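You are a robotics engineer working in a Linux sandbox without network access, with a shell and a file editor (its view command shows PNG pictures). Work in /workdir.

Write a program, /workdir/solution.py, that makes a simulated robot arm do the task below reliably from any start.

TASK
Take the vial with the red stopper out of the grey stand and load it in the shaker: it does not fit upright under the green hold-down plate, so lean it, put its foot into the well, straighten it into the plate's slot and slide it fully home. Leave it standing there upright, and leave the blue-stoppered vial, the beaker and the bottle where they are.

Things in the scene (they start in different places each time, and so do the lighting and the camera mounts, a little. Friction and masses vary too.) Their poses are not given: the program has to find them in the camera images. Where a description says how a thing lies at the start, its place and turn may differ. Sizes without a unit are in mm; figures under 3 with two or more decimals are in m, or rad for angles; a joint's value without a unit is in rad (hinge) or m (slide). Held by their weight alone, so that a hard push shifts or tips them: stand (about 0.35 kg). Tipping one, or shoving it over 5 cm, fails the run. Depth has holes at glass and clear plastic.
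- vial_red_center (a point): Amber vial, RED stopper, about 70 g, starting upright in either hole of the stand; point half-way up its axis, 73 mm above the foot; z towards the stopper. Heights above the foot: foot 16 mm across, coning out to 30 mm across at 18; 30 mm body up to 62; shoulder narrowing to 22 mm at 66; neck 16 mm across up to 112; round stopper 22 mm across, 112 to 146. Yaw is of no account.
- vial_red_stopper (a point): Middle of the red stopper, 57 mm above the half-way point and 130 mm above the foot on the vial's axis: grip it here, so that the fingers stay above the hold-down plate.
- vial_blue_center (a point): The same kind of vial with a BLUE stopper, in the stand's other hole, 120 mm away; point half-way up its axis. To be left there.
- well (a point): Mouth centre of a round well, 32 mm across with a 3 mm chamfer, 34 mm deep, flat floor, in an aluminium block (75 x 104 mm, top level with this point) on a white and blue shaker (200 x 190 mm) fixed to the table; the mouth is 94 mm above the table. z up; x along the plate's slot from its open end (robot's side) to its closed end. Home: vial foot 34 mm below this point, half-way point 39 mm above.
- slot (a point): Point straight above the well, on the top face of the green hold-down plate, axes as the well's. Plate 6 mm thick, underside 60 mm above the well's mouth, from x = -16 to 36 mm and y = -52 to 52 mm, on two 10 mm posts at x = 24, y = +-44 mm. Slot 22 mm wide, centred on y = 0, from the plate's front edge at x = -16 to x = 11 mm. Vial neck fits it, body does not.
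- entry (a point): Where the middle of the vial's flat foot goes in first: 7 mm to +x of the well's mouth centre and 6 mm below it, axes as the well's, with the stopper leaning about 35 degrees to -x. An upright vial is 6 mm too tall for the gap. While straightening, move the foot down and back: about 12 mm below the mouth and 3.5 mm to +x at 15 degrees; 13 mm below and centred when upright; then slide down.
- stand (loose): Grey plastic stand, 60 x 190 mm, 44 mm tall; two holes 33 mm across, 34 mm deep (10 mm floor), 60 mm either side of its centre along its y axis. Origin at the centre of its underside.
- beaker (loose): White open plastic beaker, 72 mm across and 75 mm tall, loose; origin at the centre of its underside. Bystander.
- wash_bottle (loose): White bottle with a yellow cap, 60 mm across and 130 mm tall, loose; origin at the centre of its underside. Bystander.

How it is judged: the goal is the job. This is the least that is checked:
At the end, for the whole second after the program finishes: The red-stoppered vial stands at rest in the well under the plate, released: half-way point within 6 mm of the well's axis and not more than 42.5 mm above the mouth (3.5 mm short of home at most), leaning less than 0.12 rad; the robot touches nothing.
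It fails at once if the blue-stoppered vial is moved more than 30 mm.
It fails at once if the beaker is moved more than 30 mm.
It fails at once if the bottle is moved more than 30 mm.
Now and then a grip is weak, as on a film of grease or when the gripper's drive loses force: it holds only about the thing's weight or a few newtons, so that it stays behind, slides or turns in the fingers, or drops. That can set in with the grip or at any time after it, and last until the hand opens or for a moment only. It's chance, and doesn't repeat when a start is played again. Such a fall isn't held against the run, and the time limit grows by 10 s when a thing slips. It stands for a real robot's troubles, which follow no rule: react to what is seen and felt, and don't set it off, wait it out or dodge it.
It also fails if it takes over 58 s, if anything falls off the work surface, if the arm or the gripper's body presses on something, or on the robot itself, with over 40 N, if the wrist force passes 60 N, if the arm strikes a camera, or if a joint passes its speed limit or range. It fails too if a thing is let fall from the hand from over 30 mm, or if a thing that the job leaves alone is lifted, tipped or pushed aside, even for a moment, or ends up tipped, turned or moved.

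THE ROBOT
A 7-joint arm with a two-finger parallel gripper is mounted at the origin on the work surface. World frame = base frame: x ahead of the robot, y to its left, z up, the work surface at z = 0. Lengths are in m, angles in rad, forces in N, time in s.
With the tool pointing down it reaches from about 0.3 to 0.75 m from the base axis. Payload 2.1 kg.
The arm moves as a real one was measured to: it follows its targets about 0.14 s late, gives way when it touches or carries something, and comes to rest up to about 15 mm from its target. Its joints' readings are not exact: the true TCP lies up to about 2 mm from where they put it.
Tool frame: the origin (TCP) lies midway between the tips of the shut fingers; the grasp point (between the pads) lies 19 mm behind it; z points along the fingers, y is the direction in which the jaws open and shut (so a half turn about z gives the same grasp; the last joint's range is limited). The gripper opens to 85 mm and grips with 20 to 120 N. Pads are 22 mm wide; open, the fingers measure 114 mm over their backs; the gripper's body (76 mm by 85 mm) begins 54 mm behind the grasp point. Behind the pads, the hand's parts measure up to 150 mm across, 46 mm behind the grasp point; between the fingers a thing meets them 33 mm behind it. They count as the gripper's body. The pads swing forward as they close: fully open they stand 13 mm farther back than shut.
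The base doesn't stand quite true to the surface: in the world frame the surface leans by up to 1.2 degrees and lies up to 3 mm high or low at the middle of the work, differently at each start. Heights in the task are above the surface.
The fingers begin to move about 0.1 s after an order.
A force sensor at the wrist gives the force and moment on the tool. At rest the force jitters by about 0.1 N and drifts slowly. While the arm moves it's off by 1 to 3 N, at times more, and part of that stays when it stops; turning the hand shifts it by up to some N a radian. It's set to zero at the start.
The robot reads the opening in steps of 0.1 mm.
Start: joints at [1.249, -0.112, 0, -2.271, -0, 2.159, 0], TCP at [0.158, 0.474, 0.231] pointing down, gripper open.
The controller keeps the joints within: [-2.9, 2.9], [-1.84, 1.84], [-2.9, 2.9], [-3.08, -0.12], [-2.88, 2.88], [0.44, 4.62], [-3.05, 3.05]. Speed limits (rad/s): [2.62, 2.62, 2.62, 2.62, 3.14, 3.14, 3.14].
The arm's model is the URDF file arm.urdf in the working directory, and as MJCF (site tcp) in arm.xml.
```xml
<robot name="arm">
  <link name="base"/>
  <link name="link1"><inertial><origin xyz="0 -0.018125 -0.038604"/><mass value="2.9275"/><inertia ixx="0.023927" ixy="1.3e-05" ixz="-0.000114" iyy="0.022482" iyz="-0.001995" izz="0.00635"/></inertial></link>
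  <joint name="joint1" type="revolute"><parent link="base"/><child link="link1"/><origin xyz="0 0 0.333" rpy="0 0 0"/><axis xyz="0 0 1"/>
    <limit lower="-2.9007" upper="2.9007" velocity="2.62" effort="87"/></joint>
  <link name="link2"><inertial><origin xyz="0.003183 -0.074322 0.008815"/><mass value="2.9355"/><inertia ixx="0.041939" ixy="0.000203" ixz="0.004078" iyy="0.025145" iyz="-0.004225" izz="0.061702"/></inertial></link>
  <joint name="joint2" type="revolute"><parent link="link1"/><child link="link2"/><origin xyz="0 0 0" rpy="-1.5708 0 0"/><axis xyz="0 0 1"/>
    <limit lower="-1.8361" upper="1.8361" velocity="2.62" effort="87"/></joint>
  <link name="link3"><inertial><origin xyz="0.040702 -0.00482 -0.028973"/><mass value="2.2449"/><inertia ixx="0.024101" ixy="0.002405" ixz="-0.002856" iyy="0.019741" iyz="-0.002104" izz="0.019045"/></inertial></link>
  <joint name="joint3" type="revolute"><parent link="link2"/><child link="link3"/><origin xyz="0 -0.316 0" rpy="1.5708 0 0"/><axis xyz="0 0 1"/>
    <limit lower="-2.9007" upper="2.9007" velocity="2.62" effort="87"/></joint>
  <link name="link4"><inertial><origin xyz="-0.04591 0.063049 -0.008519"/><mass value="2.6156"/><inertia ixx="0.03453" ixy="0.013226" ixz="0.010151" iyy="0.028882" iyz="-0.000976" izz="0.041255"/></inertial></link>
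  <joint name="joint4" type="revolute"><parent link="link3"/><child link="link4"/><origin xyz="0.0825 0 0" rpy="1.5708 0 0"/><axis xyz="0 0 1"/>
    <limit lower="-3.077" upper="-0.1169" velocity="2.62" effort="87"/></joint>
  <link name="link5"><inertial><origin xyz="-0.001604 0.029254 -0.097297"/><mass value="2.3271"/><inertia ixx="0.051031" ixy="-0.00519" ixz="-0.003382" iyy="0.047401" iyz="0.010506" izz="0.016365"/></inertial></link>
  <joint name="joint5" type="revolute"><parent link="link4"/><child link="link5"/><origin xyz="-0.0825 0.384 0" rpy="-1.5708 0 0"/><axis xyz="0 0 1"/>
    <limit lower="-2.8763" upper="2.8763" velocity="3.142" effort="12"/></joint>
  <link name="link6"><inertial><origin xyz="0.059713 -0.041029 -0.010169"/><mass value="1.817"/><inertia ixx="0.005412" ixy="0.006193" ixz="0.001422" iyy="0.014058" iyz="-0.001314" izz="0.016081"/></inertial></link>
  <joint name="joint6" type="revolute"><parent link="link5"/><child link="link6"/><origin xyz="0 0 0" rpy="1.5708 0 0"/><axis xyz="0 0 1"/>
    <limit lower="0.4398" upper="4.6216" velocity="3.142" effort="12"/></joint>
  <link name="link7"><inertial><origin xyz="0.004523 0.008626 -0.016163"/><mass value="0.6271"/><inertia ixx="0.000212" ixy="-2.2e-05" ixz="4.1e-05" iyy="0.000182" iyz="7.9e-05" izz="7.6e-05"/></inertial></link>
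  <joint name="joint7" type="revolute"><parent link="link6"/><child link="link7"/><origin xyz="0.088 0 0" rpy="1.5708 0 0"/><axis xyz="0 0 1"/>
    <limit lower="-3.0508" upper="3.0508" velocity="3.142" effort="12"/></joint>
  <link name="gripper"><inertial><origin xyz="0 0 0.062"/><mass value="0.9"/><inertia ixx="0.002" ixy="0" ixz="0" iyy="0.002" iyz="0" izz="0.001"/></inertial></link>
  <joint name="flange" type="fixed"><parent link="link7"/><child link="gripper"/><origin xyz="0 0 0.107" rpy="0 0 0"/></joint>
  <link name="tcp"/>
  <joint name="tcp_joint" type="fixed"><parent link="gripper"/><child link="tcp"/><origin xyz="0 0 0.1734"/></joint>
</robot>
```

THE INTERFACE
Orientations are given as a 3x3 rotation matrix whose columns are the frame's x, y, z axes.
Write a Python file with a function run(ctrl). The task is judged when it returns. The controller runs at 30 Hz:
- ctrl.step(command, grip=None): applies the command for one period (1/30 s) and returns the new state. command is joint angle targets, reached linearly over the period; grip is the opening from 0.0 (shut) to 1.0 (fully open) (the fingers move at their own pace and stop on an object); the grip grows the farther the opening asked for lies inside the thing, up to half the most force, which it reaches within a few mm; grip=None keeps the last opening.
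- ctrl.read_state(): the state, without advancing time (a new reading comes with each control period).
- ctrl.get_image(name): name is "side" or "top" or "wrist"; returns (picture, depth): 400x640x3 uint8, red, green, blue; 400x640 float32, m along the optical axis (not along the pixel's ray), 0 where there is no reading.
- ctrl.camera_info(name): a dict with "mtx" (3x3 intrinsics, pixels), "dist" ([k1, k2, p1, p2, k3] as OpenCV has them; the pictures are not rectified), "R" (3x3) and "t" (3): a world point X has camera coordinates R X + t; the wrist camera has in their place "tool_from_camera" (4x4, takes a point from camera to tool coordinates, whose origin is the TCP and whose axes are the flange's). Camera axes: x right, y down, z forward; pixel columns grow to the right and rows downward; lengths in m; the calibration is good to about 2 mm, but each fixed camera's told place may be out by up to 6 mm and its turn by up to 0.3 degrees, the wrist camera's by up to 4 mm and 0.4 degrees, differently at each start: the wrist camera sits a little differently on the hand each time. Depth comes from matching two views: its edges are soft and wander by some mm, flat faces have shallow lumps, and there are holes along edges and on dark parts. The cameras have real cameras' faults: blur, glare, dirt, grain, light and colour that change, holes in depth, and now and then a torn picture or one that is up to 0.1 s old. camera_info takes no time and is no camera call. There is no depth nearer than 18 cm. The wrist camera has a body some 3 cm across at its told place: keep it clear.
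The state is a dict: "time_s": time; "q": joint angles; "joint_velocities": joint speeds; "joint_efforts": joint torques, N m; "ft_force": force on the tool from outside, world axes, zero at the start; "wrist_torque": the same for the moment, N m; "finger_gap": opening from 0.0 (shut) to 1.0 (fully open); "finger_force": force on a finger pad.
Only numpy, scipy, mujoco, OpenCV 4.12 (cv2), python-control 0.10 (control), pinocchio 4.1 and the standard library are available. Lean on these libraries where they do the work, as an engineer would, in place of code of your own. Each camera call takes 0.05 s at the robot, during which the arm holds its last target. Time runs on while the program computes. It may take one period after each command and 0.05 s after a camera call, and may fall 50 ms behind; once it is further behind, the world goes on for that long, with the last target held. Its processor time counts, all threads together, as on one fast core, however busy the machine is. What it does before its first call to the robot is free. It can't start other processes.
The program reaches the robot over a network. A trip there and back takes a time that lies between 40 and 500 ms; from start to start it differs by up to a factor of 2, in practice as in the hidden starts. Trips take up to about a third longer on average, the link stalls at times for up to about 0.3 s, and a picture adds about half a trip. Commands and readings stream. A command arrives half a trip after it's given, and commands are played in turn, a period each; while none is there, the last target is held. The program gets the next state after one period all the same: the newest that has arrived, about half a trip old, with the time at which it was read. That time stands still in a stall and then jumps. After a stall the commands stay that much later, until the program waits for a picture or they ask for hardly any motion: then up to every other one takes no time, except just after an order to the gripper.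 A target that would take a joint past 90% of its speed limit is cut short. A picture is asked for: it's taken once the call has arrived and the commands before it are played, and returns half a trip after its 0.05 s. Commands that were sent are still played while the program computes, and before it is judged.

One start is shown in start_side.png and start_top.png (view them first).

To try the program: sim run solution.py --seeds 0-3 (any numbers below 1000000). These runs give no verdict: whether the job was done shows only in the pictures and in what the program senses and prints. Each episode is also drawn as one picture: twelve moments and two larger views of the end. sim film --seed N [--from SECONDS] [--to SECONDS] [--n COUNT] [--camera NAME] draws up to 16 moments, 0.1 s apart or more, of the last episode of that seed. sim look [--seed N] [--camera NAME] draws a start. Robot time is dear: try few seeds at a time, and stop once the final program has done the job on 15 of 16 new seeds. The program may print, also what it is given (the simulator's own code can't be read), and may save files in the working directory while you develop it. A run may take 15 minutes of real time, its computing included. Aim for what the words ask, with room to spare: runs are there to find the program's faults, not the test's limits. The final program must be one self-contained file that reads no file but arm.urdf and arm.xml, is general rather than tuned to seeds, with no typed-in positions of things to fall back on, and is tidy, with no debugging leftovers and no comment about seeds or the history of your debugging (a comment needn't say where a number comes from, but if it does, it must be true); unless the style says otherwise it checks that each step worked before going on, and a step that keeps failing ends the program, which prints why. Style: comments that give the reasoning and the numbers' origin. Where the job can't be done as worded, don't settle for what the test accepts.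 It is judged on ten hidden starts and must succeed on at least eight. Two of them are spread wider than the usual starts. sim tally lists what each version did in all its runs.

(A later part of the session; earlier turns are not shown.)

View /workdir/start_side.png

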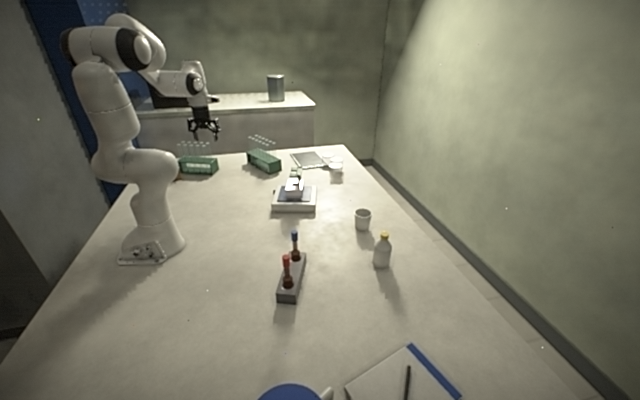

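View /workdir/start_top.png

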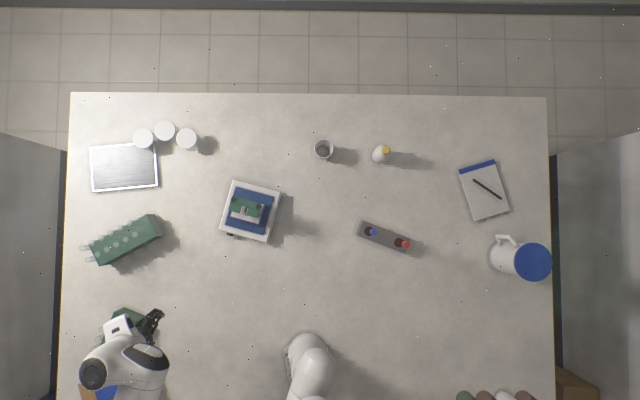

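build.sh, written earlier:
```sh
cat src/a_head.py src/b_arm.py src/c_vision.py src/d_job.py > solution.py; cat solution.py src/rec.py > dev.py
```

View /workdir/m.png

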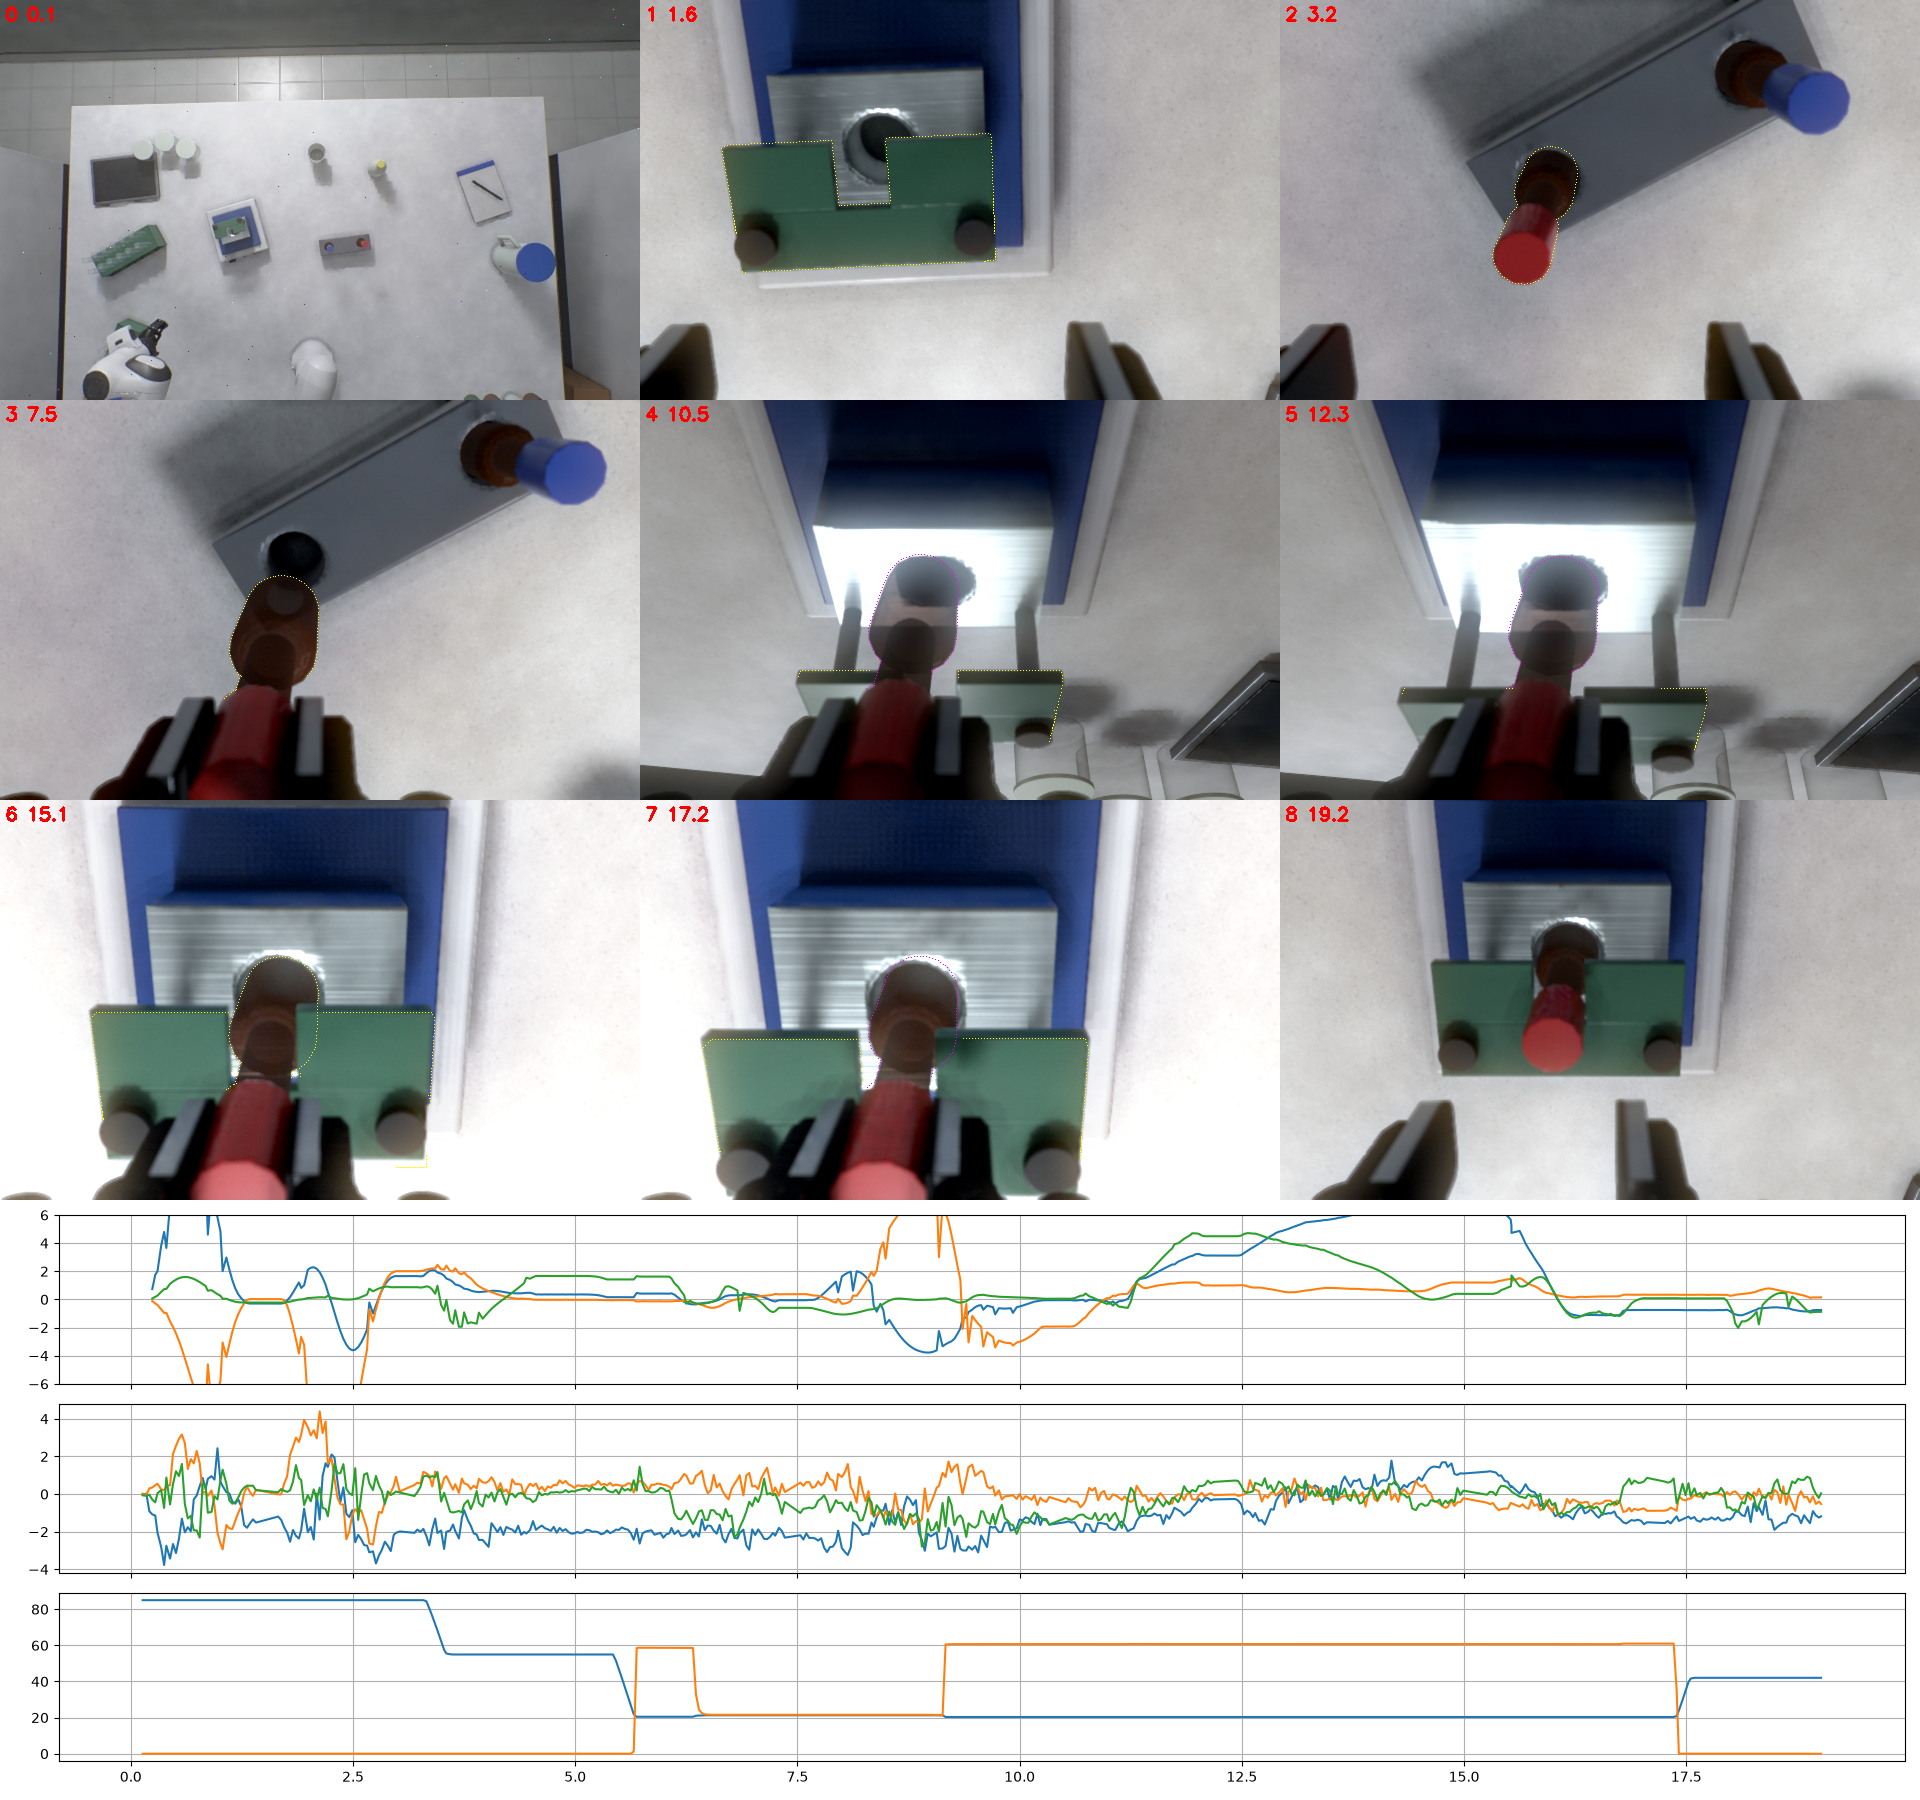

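```bash
cd /workdir; python - <<'E'
s=open('src/c_vision.py').read()
a=s.index('def find_edges');b=s.index('def plate_from_blob')
s=s[:a]+'''def edge_profiles(view, colour, pixels, normals, reach):
    """How much each step along each normal looks like the thing's edge, from 0 to 1.

    Any change of brightness or hue counts, since glare can wash a thing's colour
    out; it counts for more where that colour does fall off outwards.
    """
    steps = np.arange(-reach - 3, reach + 3.1, 0.5)
    at = (pixels[:, None] + steps[None, :, None] * normals[:, None]).transpose(2, 0, 1)[::-1]

    def slope(image):
        profile = map_coordinates(image, at, order=1, mode="nearest")
        return 2 * gaussian_filter1d(profile, 2.4, axis=1, order=1)[:, 6:-6], profile[:, 6:-6]

    slopes, levels = zip(*(slope(view.rgb[..., c]) for c in range(3)))
    sharpness = np.linalg.norm(slopes, axis=0)
    contrast = sharpness / (np.linalg.norm(levels, axis=0) + 40)
    fall = np.maximum(-slope(colour)[0], 0)
    likeness = 0.6 * contrast / (contrast + 0.04) + 0.4 * fall / (fall + 0.008)
    return steps[6:-6], likeness, sharpness


def fit_outline(view, colour, shapes, guess, pivot, sigma, screens, search):
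    """The pose at which the shapes' silhouettes lie on edges, and the share of them that does.

    A pose is six numbers: shifts, and turns about the pivot, along the guess's own
    axes. sigma says how far each may be expected from 0. search maps some of the
    six to a range that is first tried in full, so that no single nearby edge misleads.
    """
    image, sigma = view.colour(colour), np.array(sigma)

    def placed(x):
        R = Rotation.from_rotvec(x[3:]).as_matrix()
        return guess @ pose(x[:3] + pivot - R @ pivot, R)

    def linearised(x):
        points, normals = map(np.vstack, zip(*(outline(view, placed(x), s, screens) for s in shapes)))
        pixels = view.project(apply(placed(x), points))
        moves = [view.project(apply(placed(x + d), points)) - pixels for d in np.eye(6) * 1e-5]
        return pixels, normals, np.einsum("kni,ni->nk", moves, normals) / 1e-5

    x = np.zeros(6)
    pixels, normals, J = linearised(x)
    if len(pixels) < 30:
        return guess, 0.0
    axes = list(search)
    spans = np.abs(J[:, axes]).max(0) * [search[k] for k in axes]       # in pixels
    grids = [np.linspace(-search[k], search[k], 2 * min(int(span / 1.5) + 1, 20) + 1) for k, span in zip(axes, spans)]
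    trials = np.stack(np.meshgrid(*grids), axis=-1).reshape(-1, len(axes))
    steps, likeness, _ = edge_profiles(view, image, pixels[::2], normals[::2], min(np.ceil(spans.sum()), 90))
    columns = np.clip(np.round((trials @ J[::2, axes].T - steps[0]) * 2).astype(int), 0, len(steps) - 1)
    x[axes] = trials[np.argmax(likeness[np.arange(len(likeness)), columns].mean(1))]

    for reach in (5, 4, 3):
        pixels, normals, J = linearised(x)
        if len(pixels) < 30:
            return guess, 0.0
        steps, likeness, sharpness = edge_profiles(view, image, pixels, normals, reach)
        peaks = np.pad((sharpness[:, 1:-1] > sharpness[:, :-2]) & (sharpness[:, 1:-1] >= sharpness[:, 2:]),
                       ((0, 0), (1, 1)))
        best = np.argmax(peaks * likeness * (1 - 0.4 * (steps / reach) ** 2), axis=1)
        found = (peaks * likeness)[np.arange(len(best)), best] > 0.2
        offsets, change = steps[best], np.zeros(6)
        for _ in range(8):
            # Cauchy weights. Neighbouring points share their errors, so each counts
            # as if good to 3 pixels.
            misses = offsets - J @ change
            weights = found / (1 + (misses / (reach / 3)) ** 2) / 3 ** 2
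            change = np.linalg.solve((J.T * weights) @ J + np.diag(sigma ** -2.0),
                                     J.T @ (weights * offsets) - x / sigma ** 2)
        x = x + change
    return placed(x), np.mean(found & (np.abs(misses) < 1.5))


'''+s[b:]
s=s.replace('''    return fit_outline(view, "green", PLATE, guess, PLATE_MIDDLE, sigma, screens)''','''    return fit_outline(view, "green", [PLATE, PLATE_FACE], guess, PLATE_MIDDLE, sigma, screens,
                       {0: 1.5 * spread, 1: 1.5 * spread})''')
s=s.replace("# The posts' heads","PLATE_FACE = [solid[1::2] for solid in PLATE]     # its top face, often far brighter than its sides\n# The posts' heads")
s=s.replace("        pixels = view.project(apply(T, points))\n        keep","        pixels = view.project(apply(T, points))\n        keep")
open('src/c_vision.py','w').write(s)
s=open('src/d_job.py').read()
s=s.replace('"vial", VIAL, guess','"vial", [VIAL], guess').replace("0.01, 0.01, 1e-3], self.fingers())","0.01, 0.01, 1e-3], self.fingers(), {0: 6*MM, 1: 6*MM})")
s=s.replace('"vial", VIAL, tool','"vial", [VIAL], tool').replace("0.02, 0.05, 1e-3], self.fingers())","0.02, 0.05, 1e-3], self.fingers(), {1: 3*MM, 2: 8*MM, 4: 0.15})")
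open('src/d_job.py','w').write(s)
s=open('show.py').read()
s=s.replace("p,_=outline(v,T,sol,scr)","p=np.vstack([outline(v,T,x,scr)[0] for x in sol])")
s=s.replace("for k,cam,col,sol,g,scr,(T,q),_ in o['fits']:\n        if k==i:\n            v=View(im,d,o['info'][n],cam);","""for k,cam,col,sol,g,scr,(T,q),sg,*rest in o['fits']:
        if k==i:
            v=View(im,d,o['info'][n],cam)
            if os.environ.get('REFIT'):
                import time;t0=time.time()
                if col=='green': sol=[PLATE,PLATE_FACE];pv=PLATE_MIDDLE;se={0:.006,1:.006}
                else: sol=[VIAL];pv=GRASP_POINT;se={0:.006,1:.006} if sg[0]>.004 else {1:.003,2:.008,4:.15}
                if rest: pv,se=rest
                q0=q;T,q=fit_outline(v,col,sol,g,pv,sg,scr,se);c=inv(g)@T;print(i,col,np.round(c[:3,3]*1e3,1),np.round((apply(c,pv)-pv)*1e3,1),round(q0,2),round(q,2),round(time.time()-t0,3))
            """)
open('show.py','w').write(s)
s=open('src/rec.py').read()
s=s.replace("r, sigma))","r, sigma, pivot, a[0]))");open('src/rec.py','w').write(s)
E
sh build.sh; REFIT=1 python show.py 217059675 1:7
```

View /workdir/m.png

```text
1 green [-1.4  0.9  2.7] [-1.4  0.8  2.7] 0.83 0.9 0.104
2 vial [-0.2 -0.1 -0.1] [-1.   0.2 -0.1] 0.75 0.77 0.023
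3 vial [-0.2 -0.2 -0.9] [ 0.1  0.1 -0.9] 0.99 1.0 0.042
4 vial [-9.2 -0.  -1.4] [-0.8 -0.2 -1.7] 0.36 0.91 0.032
4 green [-2.9  2.2 -0.3] [-2.9  2.2 -0.3] 0.62 0.92 0.057
5 vial [-8.7 -0.2 -1. ] [-0.6 -0.  -1.3] 0.32 0.7 0.028
5 green [-2.   0.3  0.7] [-2.   0.3  0.7] 0.79 0.9 0.031
6 vial [-9.5 -0.1 -0.6] [-0.4  0.  -0.9] 0.66 0.66 0.023
6 green [ 0.6 -1.3  3.1] [ 0.6 -1.2  3.1] 0.74 0.81 0.067
7 vial [ 1.6 -0.8 -1.4] [-0.8  0.2 -1.5] 0.57 0.61 0.058
7 green [-2.1 -0.3 -1.4] [-2.1 -0.2 -1.4] 0.85 0.94 0.095
```

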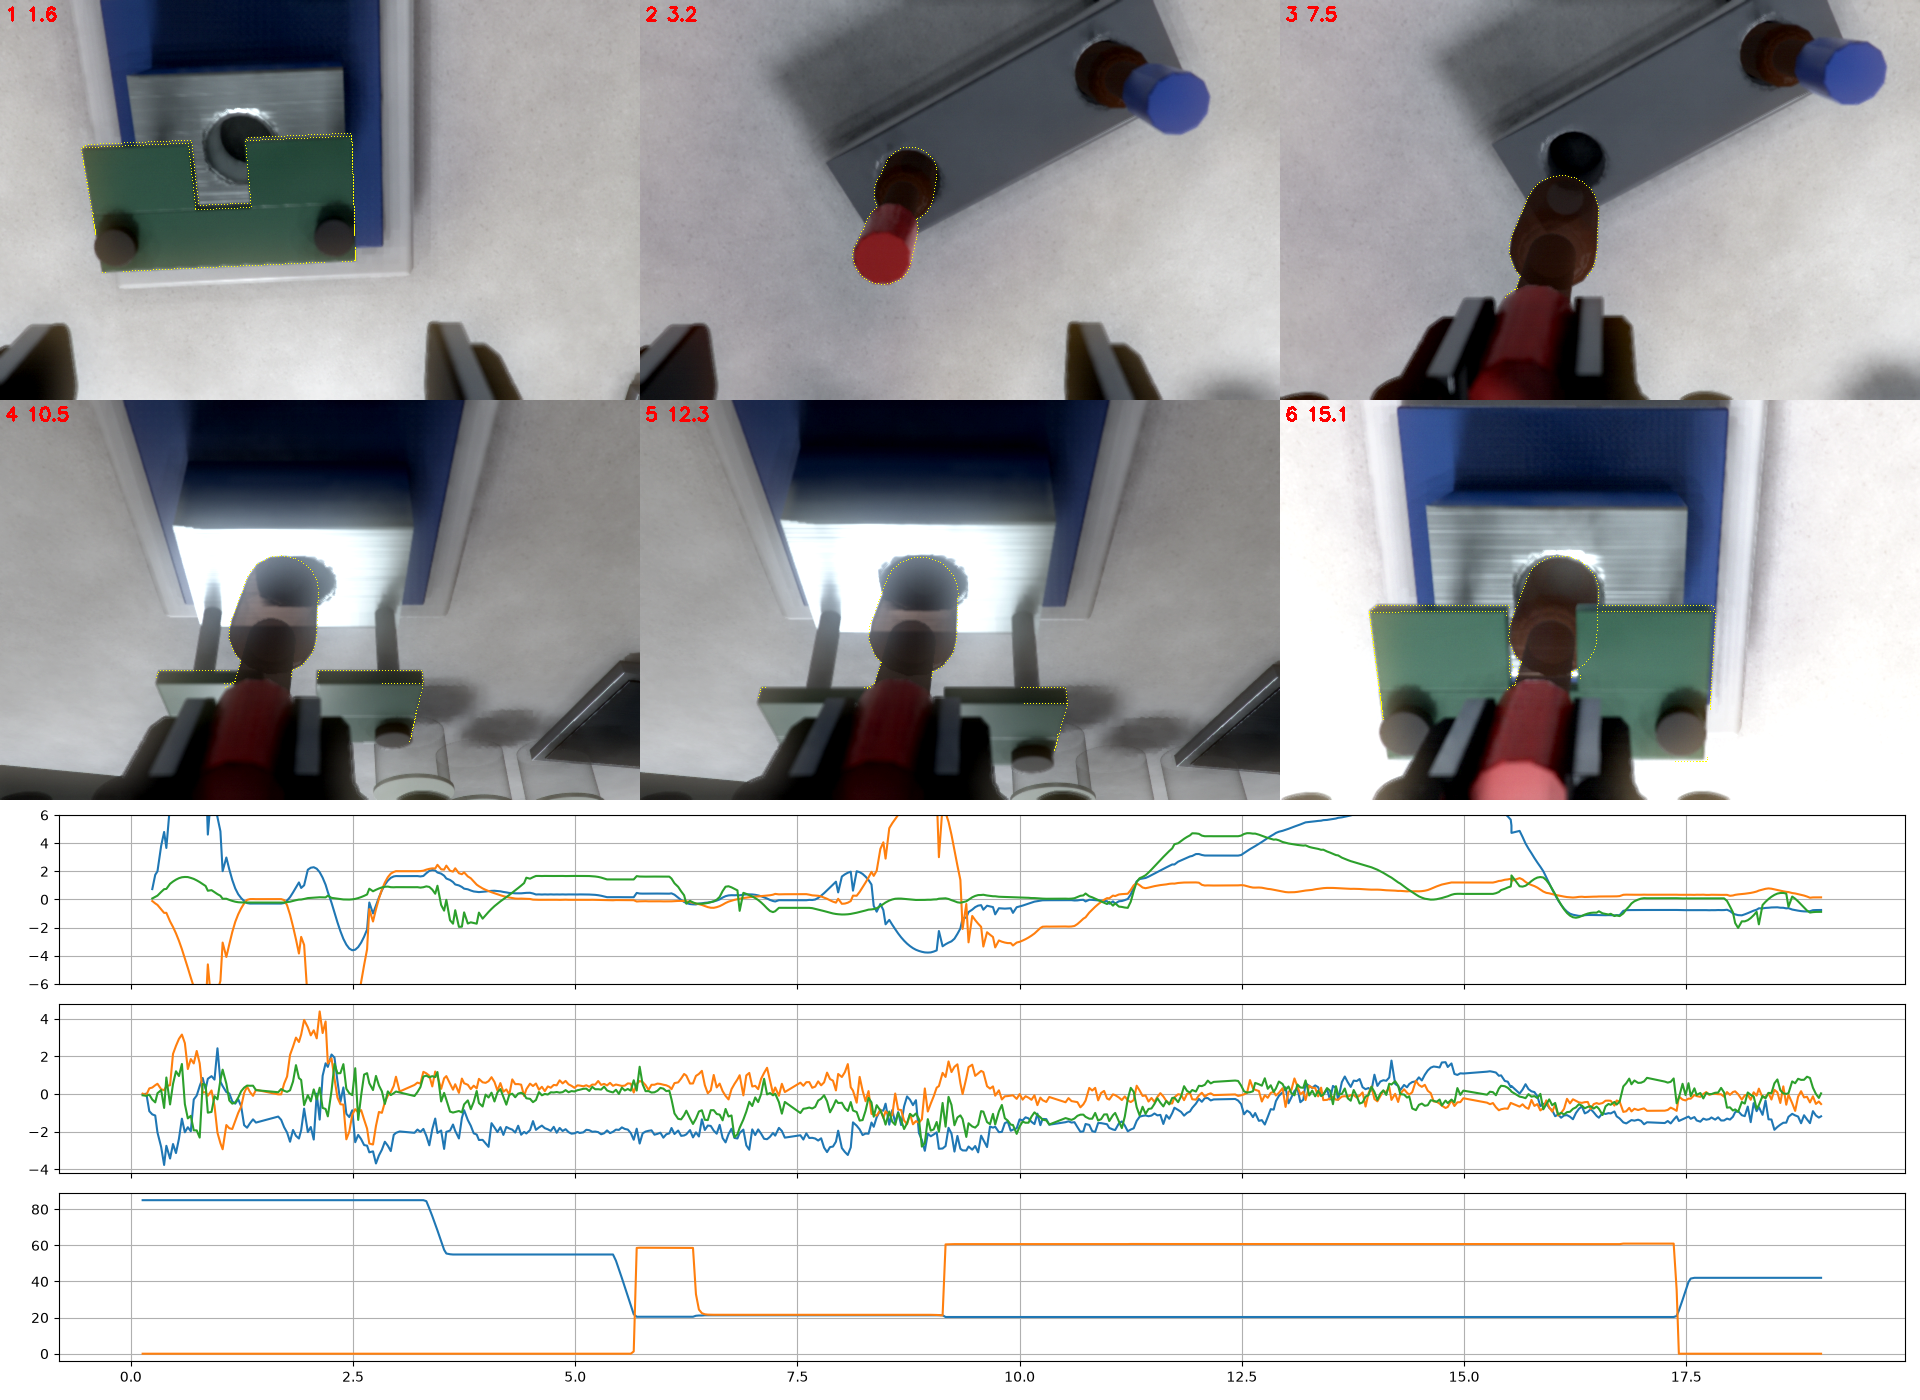

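```bash
cd /workdir; sed -i 's/limit=0.8/limit=0.5/' src/b_arm.py; sed -i 's/GOOD_FIT = 0.6/GOOD_FIT = 0.55/' src/d_job.py; sh build.sh; sim run dev.py --seeds 2-7
```

```text
seed 2: ran (21.01 s, 0.12 s of it while the program computed)
  peaks (forces smoothed over 0.04 s; joint_speed as a share of its limit): {'wrist_N': 2.54, 'joint_speed': 0.41}
  printed:
      2.0 s  jaw -0.0016083763835532602
      2.0 s  well [0.655 0.199 0.097] [ 0.97  -0.245 -0.001] [-0.002 -0.012  1.   ] q 0.9365079365079365 h 0.09645013681483135
      2.0 s  tilt 0.0
      3.8 s  vial [ 0.481 -0.263  0.003] [-0.001 -0.009  1.   ] q 0.9056603773584906
      5.6 s  grasp error [-0.332 -0.13  -1.849 -0.179  0.729 -0.061]
      7.8 s  held shift [ 0.335  0.422 -0.95 ] foot [ 0.444  0.684 -0.949] q 1.0 gap 20.5 F 58.6
     10.9 s  held shift [ 0.301 -0.156 -0.57 ] foot [-0.003 -0.14  -0.57 ] q 0.9894736842105263 gap 20.5 F 58.6
     10.9 s  well change [-2.079  2.221 -0.061] q 0.9432624113475178
     10.9 s  foot [-13.229  -1.581  18.634] axis [-0.556  0.003  0.831] force [-0.622 -0.351 -1.144]
     12.7 s  held shift [ 0.142 -0.044 -0.313] foot [ 0.052 -0.02  -0.313] q 0.9893617021276596 gap 20.5 F 58.6
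     12.7 s  well change [ 0.071  0.022 -0.38 ] q 0.9375
     12.7 s  foot [ 6.646  0.146 -5.064] axis [-0.559 -0.001  0.829] force [-0.612 -0.48  -0.989]
     15.4 s  held shift [0.495 0.049 0.348] foot [-1.66  -0.121  0.366] q 0.6391752577319587 gap 20.5 F 58.6
     15.4 s  well change [ 1.601 -1.325  0.836] q 0.8882521489971347
     15.4 s  foot [ -2.385   0.954 -13.766] axis [0.012 0.002 1.   ] force [-0.765 -0.241 -0.759]
     17.6 s  held shift [-0.269 -0.192  0.245] foot [ 4.403 -0.557  0.329] q 0.6813186813186813 gap 20.5 F 58.6
     17.6 s  well change [ 0.032 -0.034 -0.532] q 0.8494897959183674
     17.6 s  foot [  4.984  -0.086 -36.441] axis [-0.037  0.002  0.999] force [-0.716 -0.289 -1.032]
    data/run_217189923.pkl
seed 3: ran (20.05 s, 0.33 s of it while the program computed)
  peaks (forces smoothed over 0.04 s; joint_speed as a share of its limit): {'wrist_N': 3.16, 'joint_speed': 0.41}
  printed:
      1.7 s  jaw -0.0011406019938545939
      1.7 s  well [0.583 0.252 0.095] [0.999 0.05  0.02 ] [-0.02   0.003  1.   ] q 0.8716875871687587 h 0.09654709223573467
      1.7 s  tilt 0.0
      3.3 s  vial [ 0.567 -0.224  0.006] [-0.02   0.006  1.   ] q 0.9090909090909091
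      4.7 s  grasp error [-0.058  0.026  0.382  0.117  0.333  0.084]
      6.9 s  held shift [ 0.427  0.237 -1.124] foot [ 0.113  0.359 -1.124] q 1.0 gap 20.5 F 58.6
     10.1 s  held shift [ 0.369 -0.188 -0.603] foot [ 0.032 -0.132 -0.603] q 0.96875 gap 20.5 F 58.6
     10.1 s  well change [-3.021  2.282 -2.365] q 0.9470899470899471
     10.1 s  foot [-11.471  -3.889  22.039] axis [-0.557  0.002  0.831] force [-0.146 -0.63  -0.737]
     11.9 s  held shift [ 0.145 -0.111 -0.373] foot [ 0.076 -0.025 -0.373] q 1.0 gap 20.5 F 58.6
     11.9 s  well change [-0.159  0.315 -0.023] q 0.9852941176470589
     11.9 s  foot [ 6.841  0.227 -4.768] axis [-0.559 -0.001  0.829] force [-0.215 -0.562 -1.055]
     14.7 s  held shift [-0.313 -0.017 -0.634] foot [ 0.394 -0.12  -0.632] q 0.7127659574468085 gap 20.5 F 58.6
     14.7 s  well change [ 2.86  -1.294  2.518] q 0.90625
     14.7 s  foot [ -1.38    0.919 -16.283] axis [-0.009 -0.     1.   ] force [ 0.338 -0.844 -1.096]
     16.7 s  held shift [0.168 0.138 0.414] foot [ 3.42  -0.512  0.457] q 0.7111111111111111 gap 20.5 F 58.6
     16.7 s  well change [ 0.066  0.112 -0.349] q 0.8414322250639387
     16.7 s  foot [  4.266  -0.401 -36.56 ] axis [-0.026  0.003  1.   ] force [ 0.451 -0.94  -0.9  ]
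    data/run_217189046.pkl
seed 4: ran (22.19 s, 0.2 s of it while the program computed)
  peaks (forces smoothed over 0.04 s; joint_speed as a share of its limit): {'wrist_N': 3.51, 'joint_speed': 0.43}
  printed:
      2.3 s  jaw None
      2.3 s  well [0.65  0.291 0.092] [ 0.969 -0.246 -0.008] [0.01  0.009 1.   ] q 0.8798219584569733 h 0.0949055053569144
      2.3 s  tilt 0.0
      4.4 s  jaw None
      4.4 s  vial [ 0.478 -0.373  0.011] [0.015 0.014 1.   ] q 0.8407079646017699
      6.2 s  grasp error [-0.451 -0.465 -0.959 -0.773  0.922 -0.351]
      8.5 s  held shift [ 0.43   1.869 -1.358] foot [ 0.407  1.506 -1.357] q 0.9896907216494846 gap 20.5 F 58.6
     12.2 s  held shift [ 0.405 -0.    -0.605] foot [ 0.093 -0.259 -0.605] q 1.0 gap 20.5 F 58.6
     12.2 s  well change [-0.47   2.542 -0.613] q 0.9225352112676056
     12.2 s  foot [-14.514  -3.008  20.193] axis [-0.556  0.004  0.831] force [ 0.297  1.458 -1.236]
     14.0 s  held shift [ 0.012 -0.092 -0.6  ] foot [ 0.211 -0.02  -0.6  ] q 0.979381443298969 gap 20.5 F 58.6
     14.0 s  well change [ 0.14   0.066 -0.675] q 0.9850746268656716
     14.0 s  foot [ 6.696 -0.115 -4.569] axis [-0.56  -0.003  0.828] force [ 0.203  1.595 -1.309]
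     16.9 s  held shift [ 0.506 -0.026  0.358] foot [-0.137 -0.013  0.36 ] q 0.6907216494845361 gap 20.5 F 58.6
     16.9 s  well change [-0.095 -1.118  2.111] q 0.8738738738738738
     16.9 s  foot [  0.389   0.878 -14.254] axis [0.002 0.001 1.   ] force [ 0.664  1.441 -0.669]
     18.9 s  held shift [-0.219 -0.195  0.432] foot [ 3.91  -0.812  0.499] q 0.6521739130434783 gap 20.5 F 58.6
     18.9 s  well change [-0.204  0.118 -0.301] q 0.9246753246753247
     18.9 s  foot [  4.4    -0.319 -35.838] axis [-0.032  0.004  0.999] force [ 0.649  0.819 -0.626]
    data/run_217190617.pkl
seed 5: ran (21.33 s, 0.23 s of it while the program computed)
  peaks (forces smoothed over 0.04 s; joint_speed as a share of its limit): {'wrist_N': 3.07, 'joint_speed': 0.49}
  printed:
      1.8 s  jaw None
      1.8 s  well [0.482 0.225 0.095] [ 0.992 -0.129 -0.003] [ 0.001 -0.012  1.   ] q 0.9147180192572214 h 0.09612186751712878
      1.8 s  tilt 0.0
      3.6 s  jaw None
      3.6 s  vial [ 0.583 -0.304 -0.   ] [ 0.001 -0.01   1.   ] q 0.9203539823008849
      5.5 s  grasp error [-0.625 -0.339 -1.647 -0.547  0.593 -0.358]
      7.7 s  held shift [ 0.99   2.376 -1.122] foot [ 0.133  1.974 -1.118] q 0.98989898989899 gap 20.5 F 58.6
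     11.4 s  held shift [ 0.521  0.071 -0.692] foot [ 0.14  -0.275 -0.691] q 0.95 gap 20.5 F 58.6
     11.4 s  well change [-0.665  1.169 -2.792] q 1.0
     11.4 s  foot [-13.055  -2.391  24.515] axis [-0.56   0.003  0.828] force [ 0.213 -0.477 -0.996]
     13.2 s  held shift [ 0.007 -0.063 -0.561] foot [ 0.103 -0.087 -0.561] q 0.9797979797979798 gap 20.5 F 58.6
     13.2 s  well change [-0.555  0.258 -0.02 ] q 0.9866666666666667
     13.2 s  foot [ 7.421 -0.614 -4.468] axis [-0.561  0.001  0.828] force [ 0.058 -0.46  -0.831]
     16.1 s  held shift [ 0.407  0.39  -0.062] foot [-1.301 -0.387 -0.049] q 0.6237623762376238 gap 20.5 F 58.6
     16.1 s  well change [ 0.703 -0.806  3.081] q 0.8370165745856354
     16.1 s  foot [ -2.461   0.699 -15.58 ] axis [0.016 0.006 1.   ] force [ 0.982 -0.63  -0.878]
     18.1 s  held shift [-0.397  0.051 -0.33 ] foot [ 4.541 -0.394 -0.235] q 0.6947368421052632 gap 20.5 F 58.6
     18.1 s  well change [-0.218  0.224 -0.263] q 0.9342105263157895
     18.1 s  foot [  4.501   0.04  -36.833] axis [-0.034  0.003  0.999] force [ 1.433 -1.4   -0.974]
    data/run_217192422.pkl
seed 6: ran (20.22 s, 0.24 s of it while the program computed)
  peaks (forces smoothed over 0.04 s; joint_speed as a share of its limit): {'wrist_N': 5.07, 'joint_speed': 0.37}
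  printed:
      2.0 s  jaw -0.0022367944259859916
      2.0 s  well [0.541 0.142 0.101] [ 0.997 -0.071 -0.013] [0.014 0.006 1.   ] q 0.8662068965517241 h 0.09698943827679397
      2.0 s  tilt 0.0
      3.5 s  vial [ 0.488 -0.178  0.014] [0.017 0.009 1.   ] q 0.8333333333333334
      5.3 s  grasp error [-0.017  0.189 -0.667  0.138  0.51   0.347]
      7.5 s  held shift [ 0.211  0.043 -0.868] foot [ 0.58   0.404 -0.867] q 1.0 gap 20.3 F 58.6
      9.9 s  held shift [ 0.474 -0.132 -0.387] foot [-0.191 -0.036 -0.385] q 1.0 gap 20.3 F 58.6
      9.9 s  well change [-3.811  2.055 -2.393] q 0.8591549295774648
      9.9 s  foot [-11.975  -3.656  21.657] axis [-0.554  0.003  0.833] force [ 0.833 -1.312  0.224]
     11.8 s  held shift [ 0.098 -0.159 -0.408] foot [ 0.038  0.012 -0.408] q 1.0 gap 20.3 F 58.6
     11.8 s  well change [-0.4    0.519 -0.266] q 0.8169014084507042
     11.8 s  foot [ 7.061 -0.925 -4.436] axis [-0.56  -0.001  0.829] force [ 0.782 -1.393  0.201]
     14.8 s  held shift [ 0.098  0.295 -0.48 ] foot [ 0.495 -0.302 -0.478] q 0.7340425531914894 gap 20.3 F 58.6
     14.8 s  well change [ 3.686 -1.699  2.377] q 0.7931034482758621
     14.8 s  foot [ -1.631   1.333 -15.771] axis [-0.007  0.004  1.   ] force [ 1.229 -1.481 -0.389]
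     16.9 s  held shift [-0.144 -0.184  0.006] foot [ 3.419 -0.775  0.057] q 0.5730337078651685 gap 20.3 F 58.6
     16.9 s  well change [ 0.003  0.17  -0.297] q 0.7493670886075949
     16.9 s  foot [  4.414  -0.125 -36.673] axis [-0.029  0.003  1.   ] force [ 1.41  -2.065 -0.527]
    data/run_217224128.pkl
seed 7: ran (20.57 s, 0.23 s of it while the program computed)
  peaks (forces smoothed over 0.04 s; joint_speed as a share of its limit): {'wrist_N': 2.75, 'joint_speed': 0.49}
  printed:
      1.9 s  jaw 4.337642421546953e-05
      1.9 s  well [0.528 0.116 0.099] [ 0.987 -0.159  0.01 ] [-0.012 -0.011  1.   ] q 0.8757225433526011 h 0.09560389865590611
      1.9 s  tilt 0.0
      3.4 s  vial [ 0.55  -0.252  0.007] [-0.013 -0.006  1.   ] q 0.8584070796460177
      5.2 s  grasp error [-0.327 -0.19  -1.135 -0.317  1.074 -0.06 ]
      7.5 s  held shift [ 0.153  0.599 -1.126] foot [-0.161  0.715 -1.126] q 0.9894736842105263 gap 20.3 F 58.6
     10.3 s  held shift [ 0.47  -0.099 -0.58 ] foot [ 0.042 -0.177 -0.58 ] q 1.0 gap 20.3 F 58.6
     10.3 s  well change [-2.97   2.037 -1.881] q 0.9526315789473684
     10.3 s  foot [-11.95   -3.771  21.543] axis [-0.556  0.005  0.831] force [-0.479 -0.666 -0.402]
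     12.4 s  held shift [ 0.098 -0.119 -0.486] foot [ 0.159 -0.011 -0.486] q 0.9894736842105263 gap 20.3 F 58.6
     12.4 s  well change [-0.096  0.438 -0.444] q 0.9861111111111112
     12.4 s  foot [ 7.199 -0.691 -3.497] axis [-0.562 -0.     0.827] force [-0.585 -0.906 -0.741]
     15.2 s  held shift [-0.137  0.149 -0.354] foot [-0.081 -0.238 -0.353] q 0.7291666666666666 gap 20.3 F 58.6
     15.2 s  well change [ 2.139 -1.381  2.771] q 0.850828729281768
     15.2 s  foot [ -1.427   1.351 -16.234] axis [-0.003  0.002  1.   ] force [ 0.047 -1.287 -0.592]
     17.2 s  held shift [ 0.117 -0.051  0.52 ] foot [ 3.828 -0.783  0.575] q 0.6222222222222222 gap 20.3 F 58.6
     17.2 s  well change [ 0.164 -0.246 -1.001] q 0.9060052219321149
     17.2 s  foot [  4.097  -0.411 -35.925] axis [-0.028  0.005  1.   ] force [-0.11  -1.592 -0.9  ]
    data/run_217224415.pkl
seed 2 drawn, picture: /workdir/pics/film_11_2.png
seed 3 drawn, picture: /workdir/pics/film_11_3.png
seed 4 drawn, picture: /workdir/pics/film_11_4.png
seed 5 drawn, picture: /workdir/pics/film_11_5.png
seed 6 drawn, picture: /workdir/pics/film_11_6.png
seed 7 drawn, picture: /workdir/pics/film_11_7.png
6 run
```

```bash
cd /workdir; python show.py 217192422; cat > t2.py <<'E'
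import pickle,glob
from solution import *
from probe import fk
rows=[]
for f in sorted(glob.glob('data/run_*')):
    o=pickle.load(open(f,'rb'));I=o['info']['wrist'];r=[];out=[]
    for n,(im,d),s in o['pics'][1:3]:
        T=pose(*fk(s['q']));v=View(im,d,I,T@I['tool_from_camera']);j=jaw_midplane(v,T,.085);out.append(j and round(j*1e3,2))
        b=im[...,::-1].copy()
        for side in(1,-1):
            for u in v.project(apply(T,np.c_[np.linspace(0,8,12),np.full(12,side*42.5),np.full(12,-13)]*MM)):cv2.circle(b,tuple(u.astype(int)),0,(0,0,255))
        r.append(b[290:])
    print(f,out);rows.append(np.hstack(r))
cv2.imwrite('j.png',np.vstack(rows))
E
python t2.py
```

View /workdir/m.png

View /workdir/j.png

```text
data/run_217059675.pkl [np.float64(1.69), np.float64(1.66)]
data/run_217189046.pkl [np.float64(-1.14), np.float64(-1.14)]
data/run_217189923.pkl [np.float64(-1.61), np.float64(-1.63)]
data/run_217190617.pkl [None, None]
data/run_217192422.pkl [None, None]
data/run_217224128.pkl [np.float64(-2.24), np.float64(-2.29)]
data/run_217224415.pkl [np.float64(0.04), np.float64(-0.02)]
```

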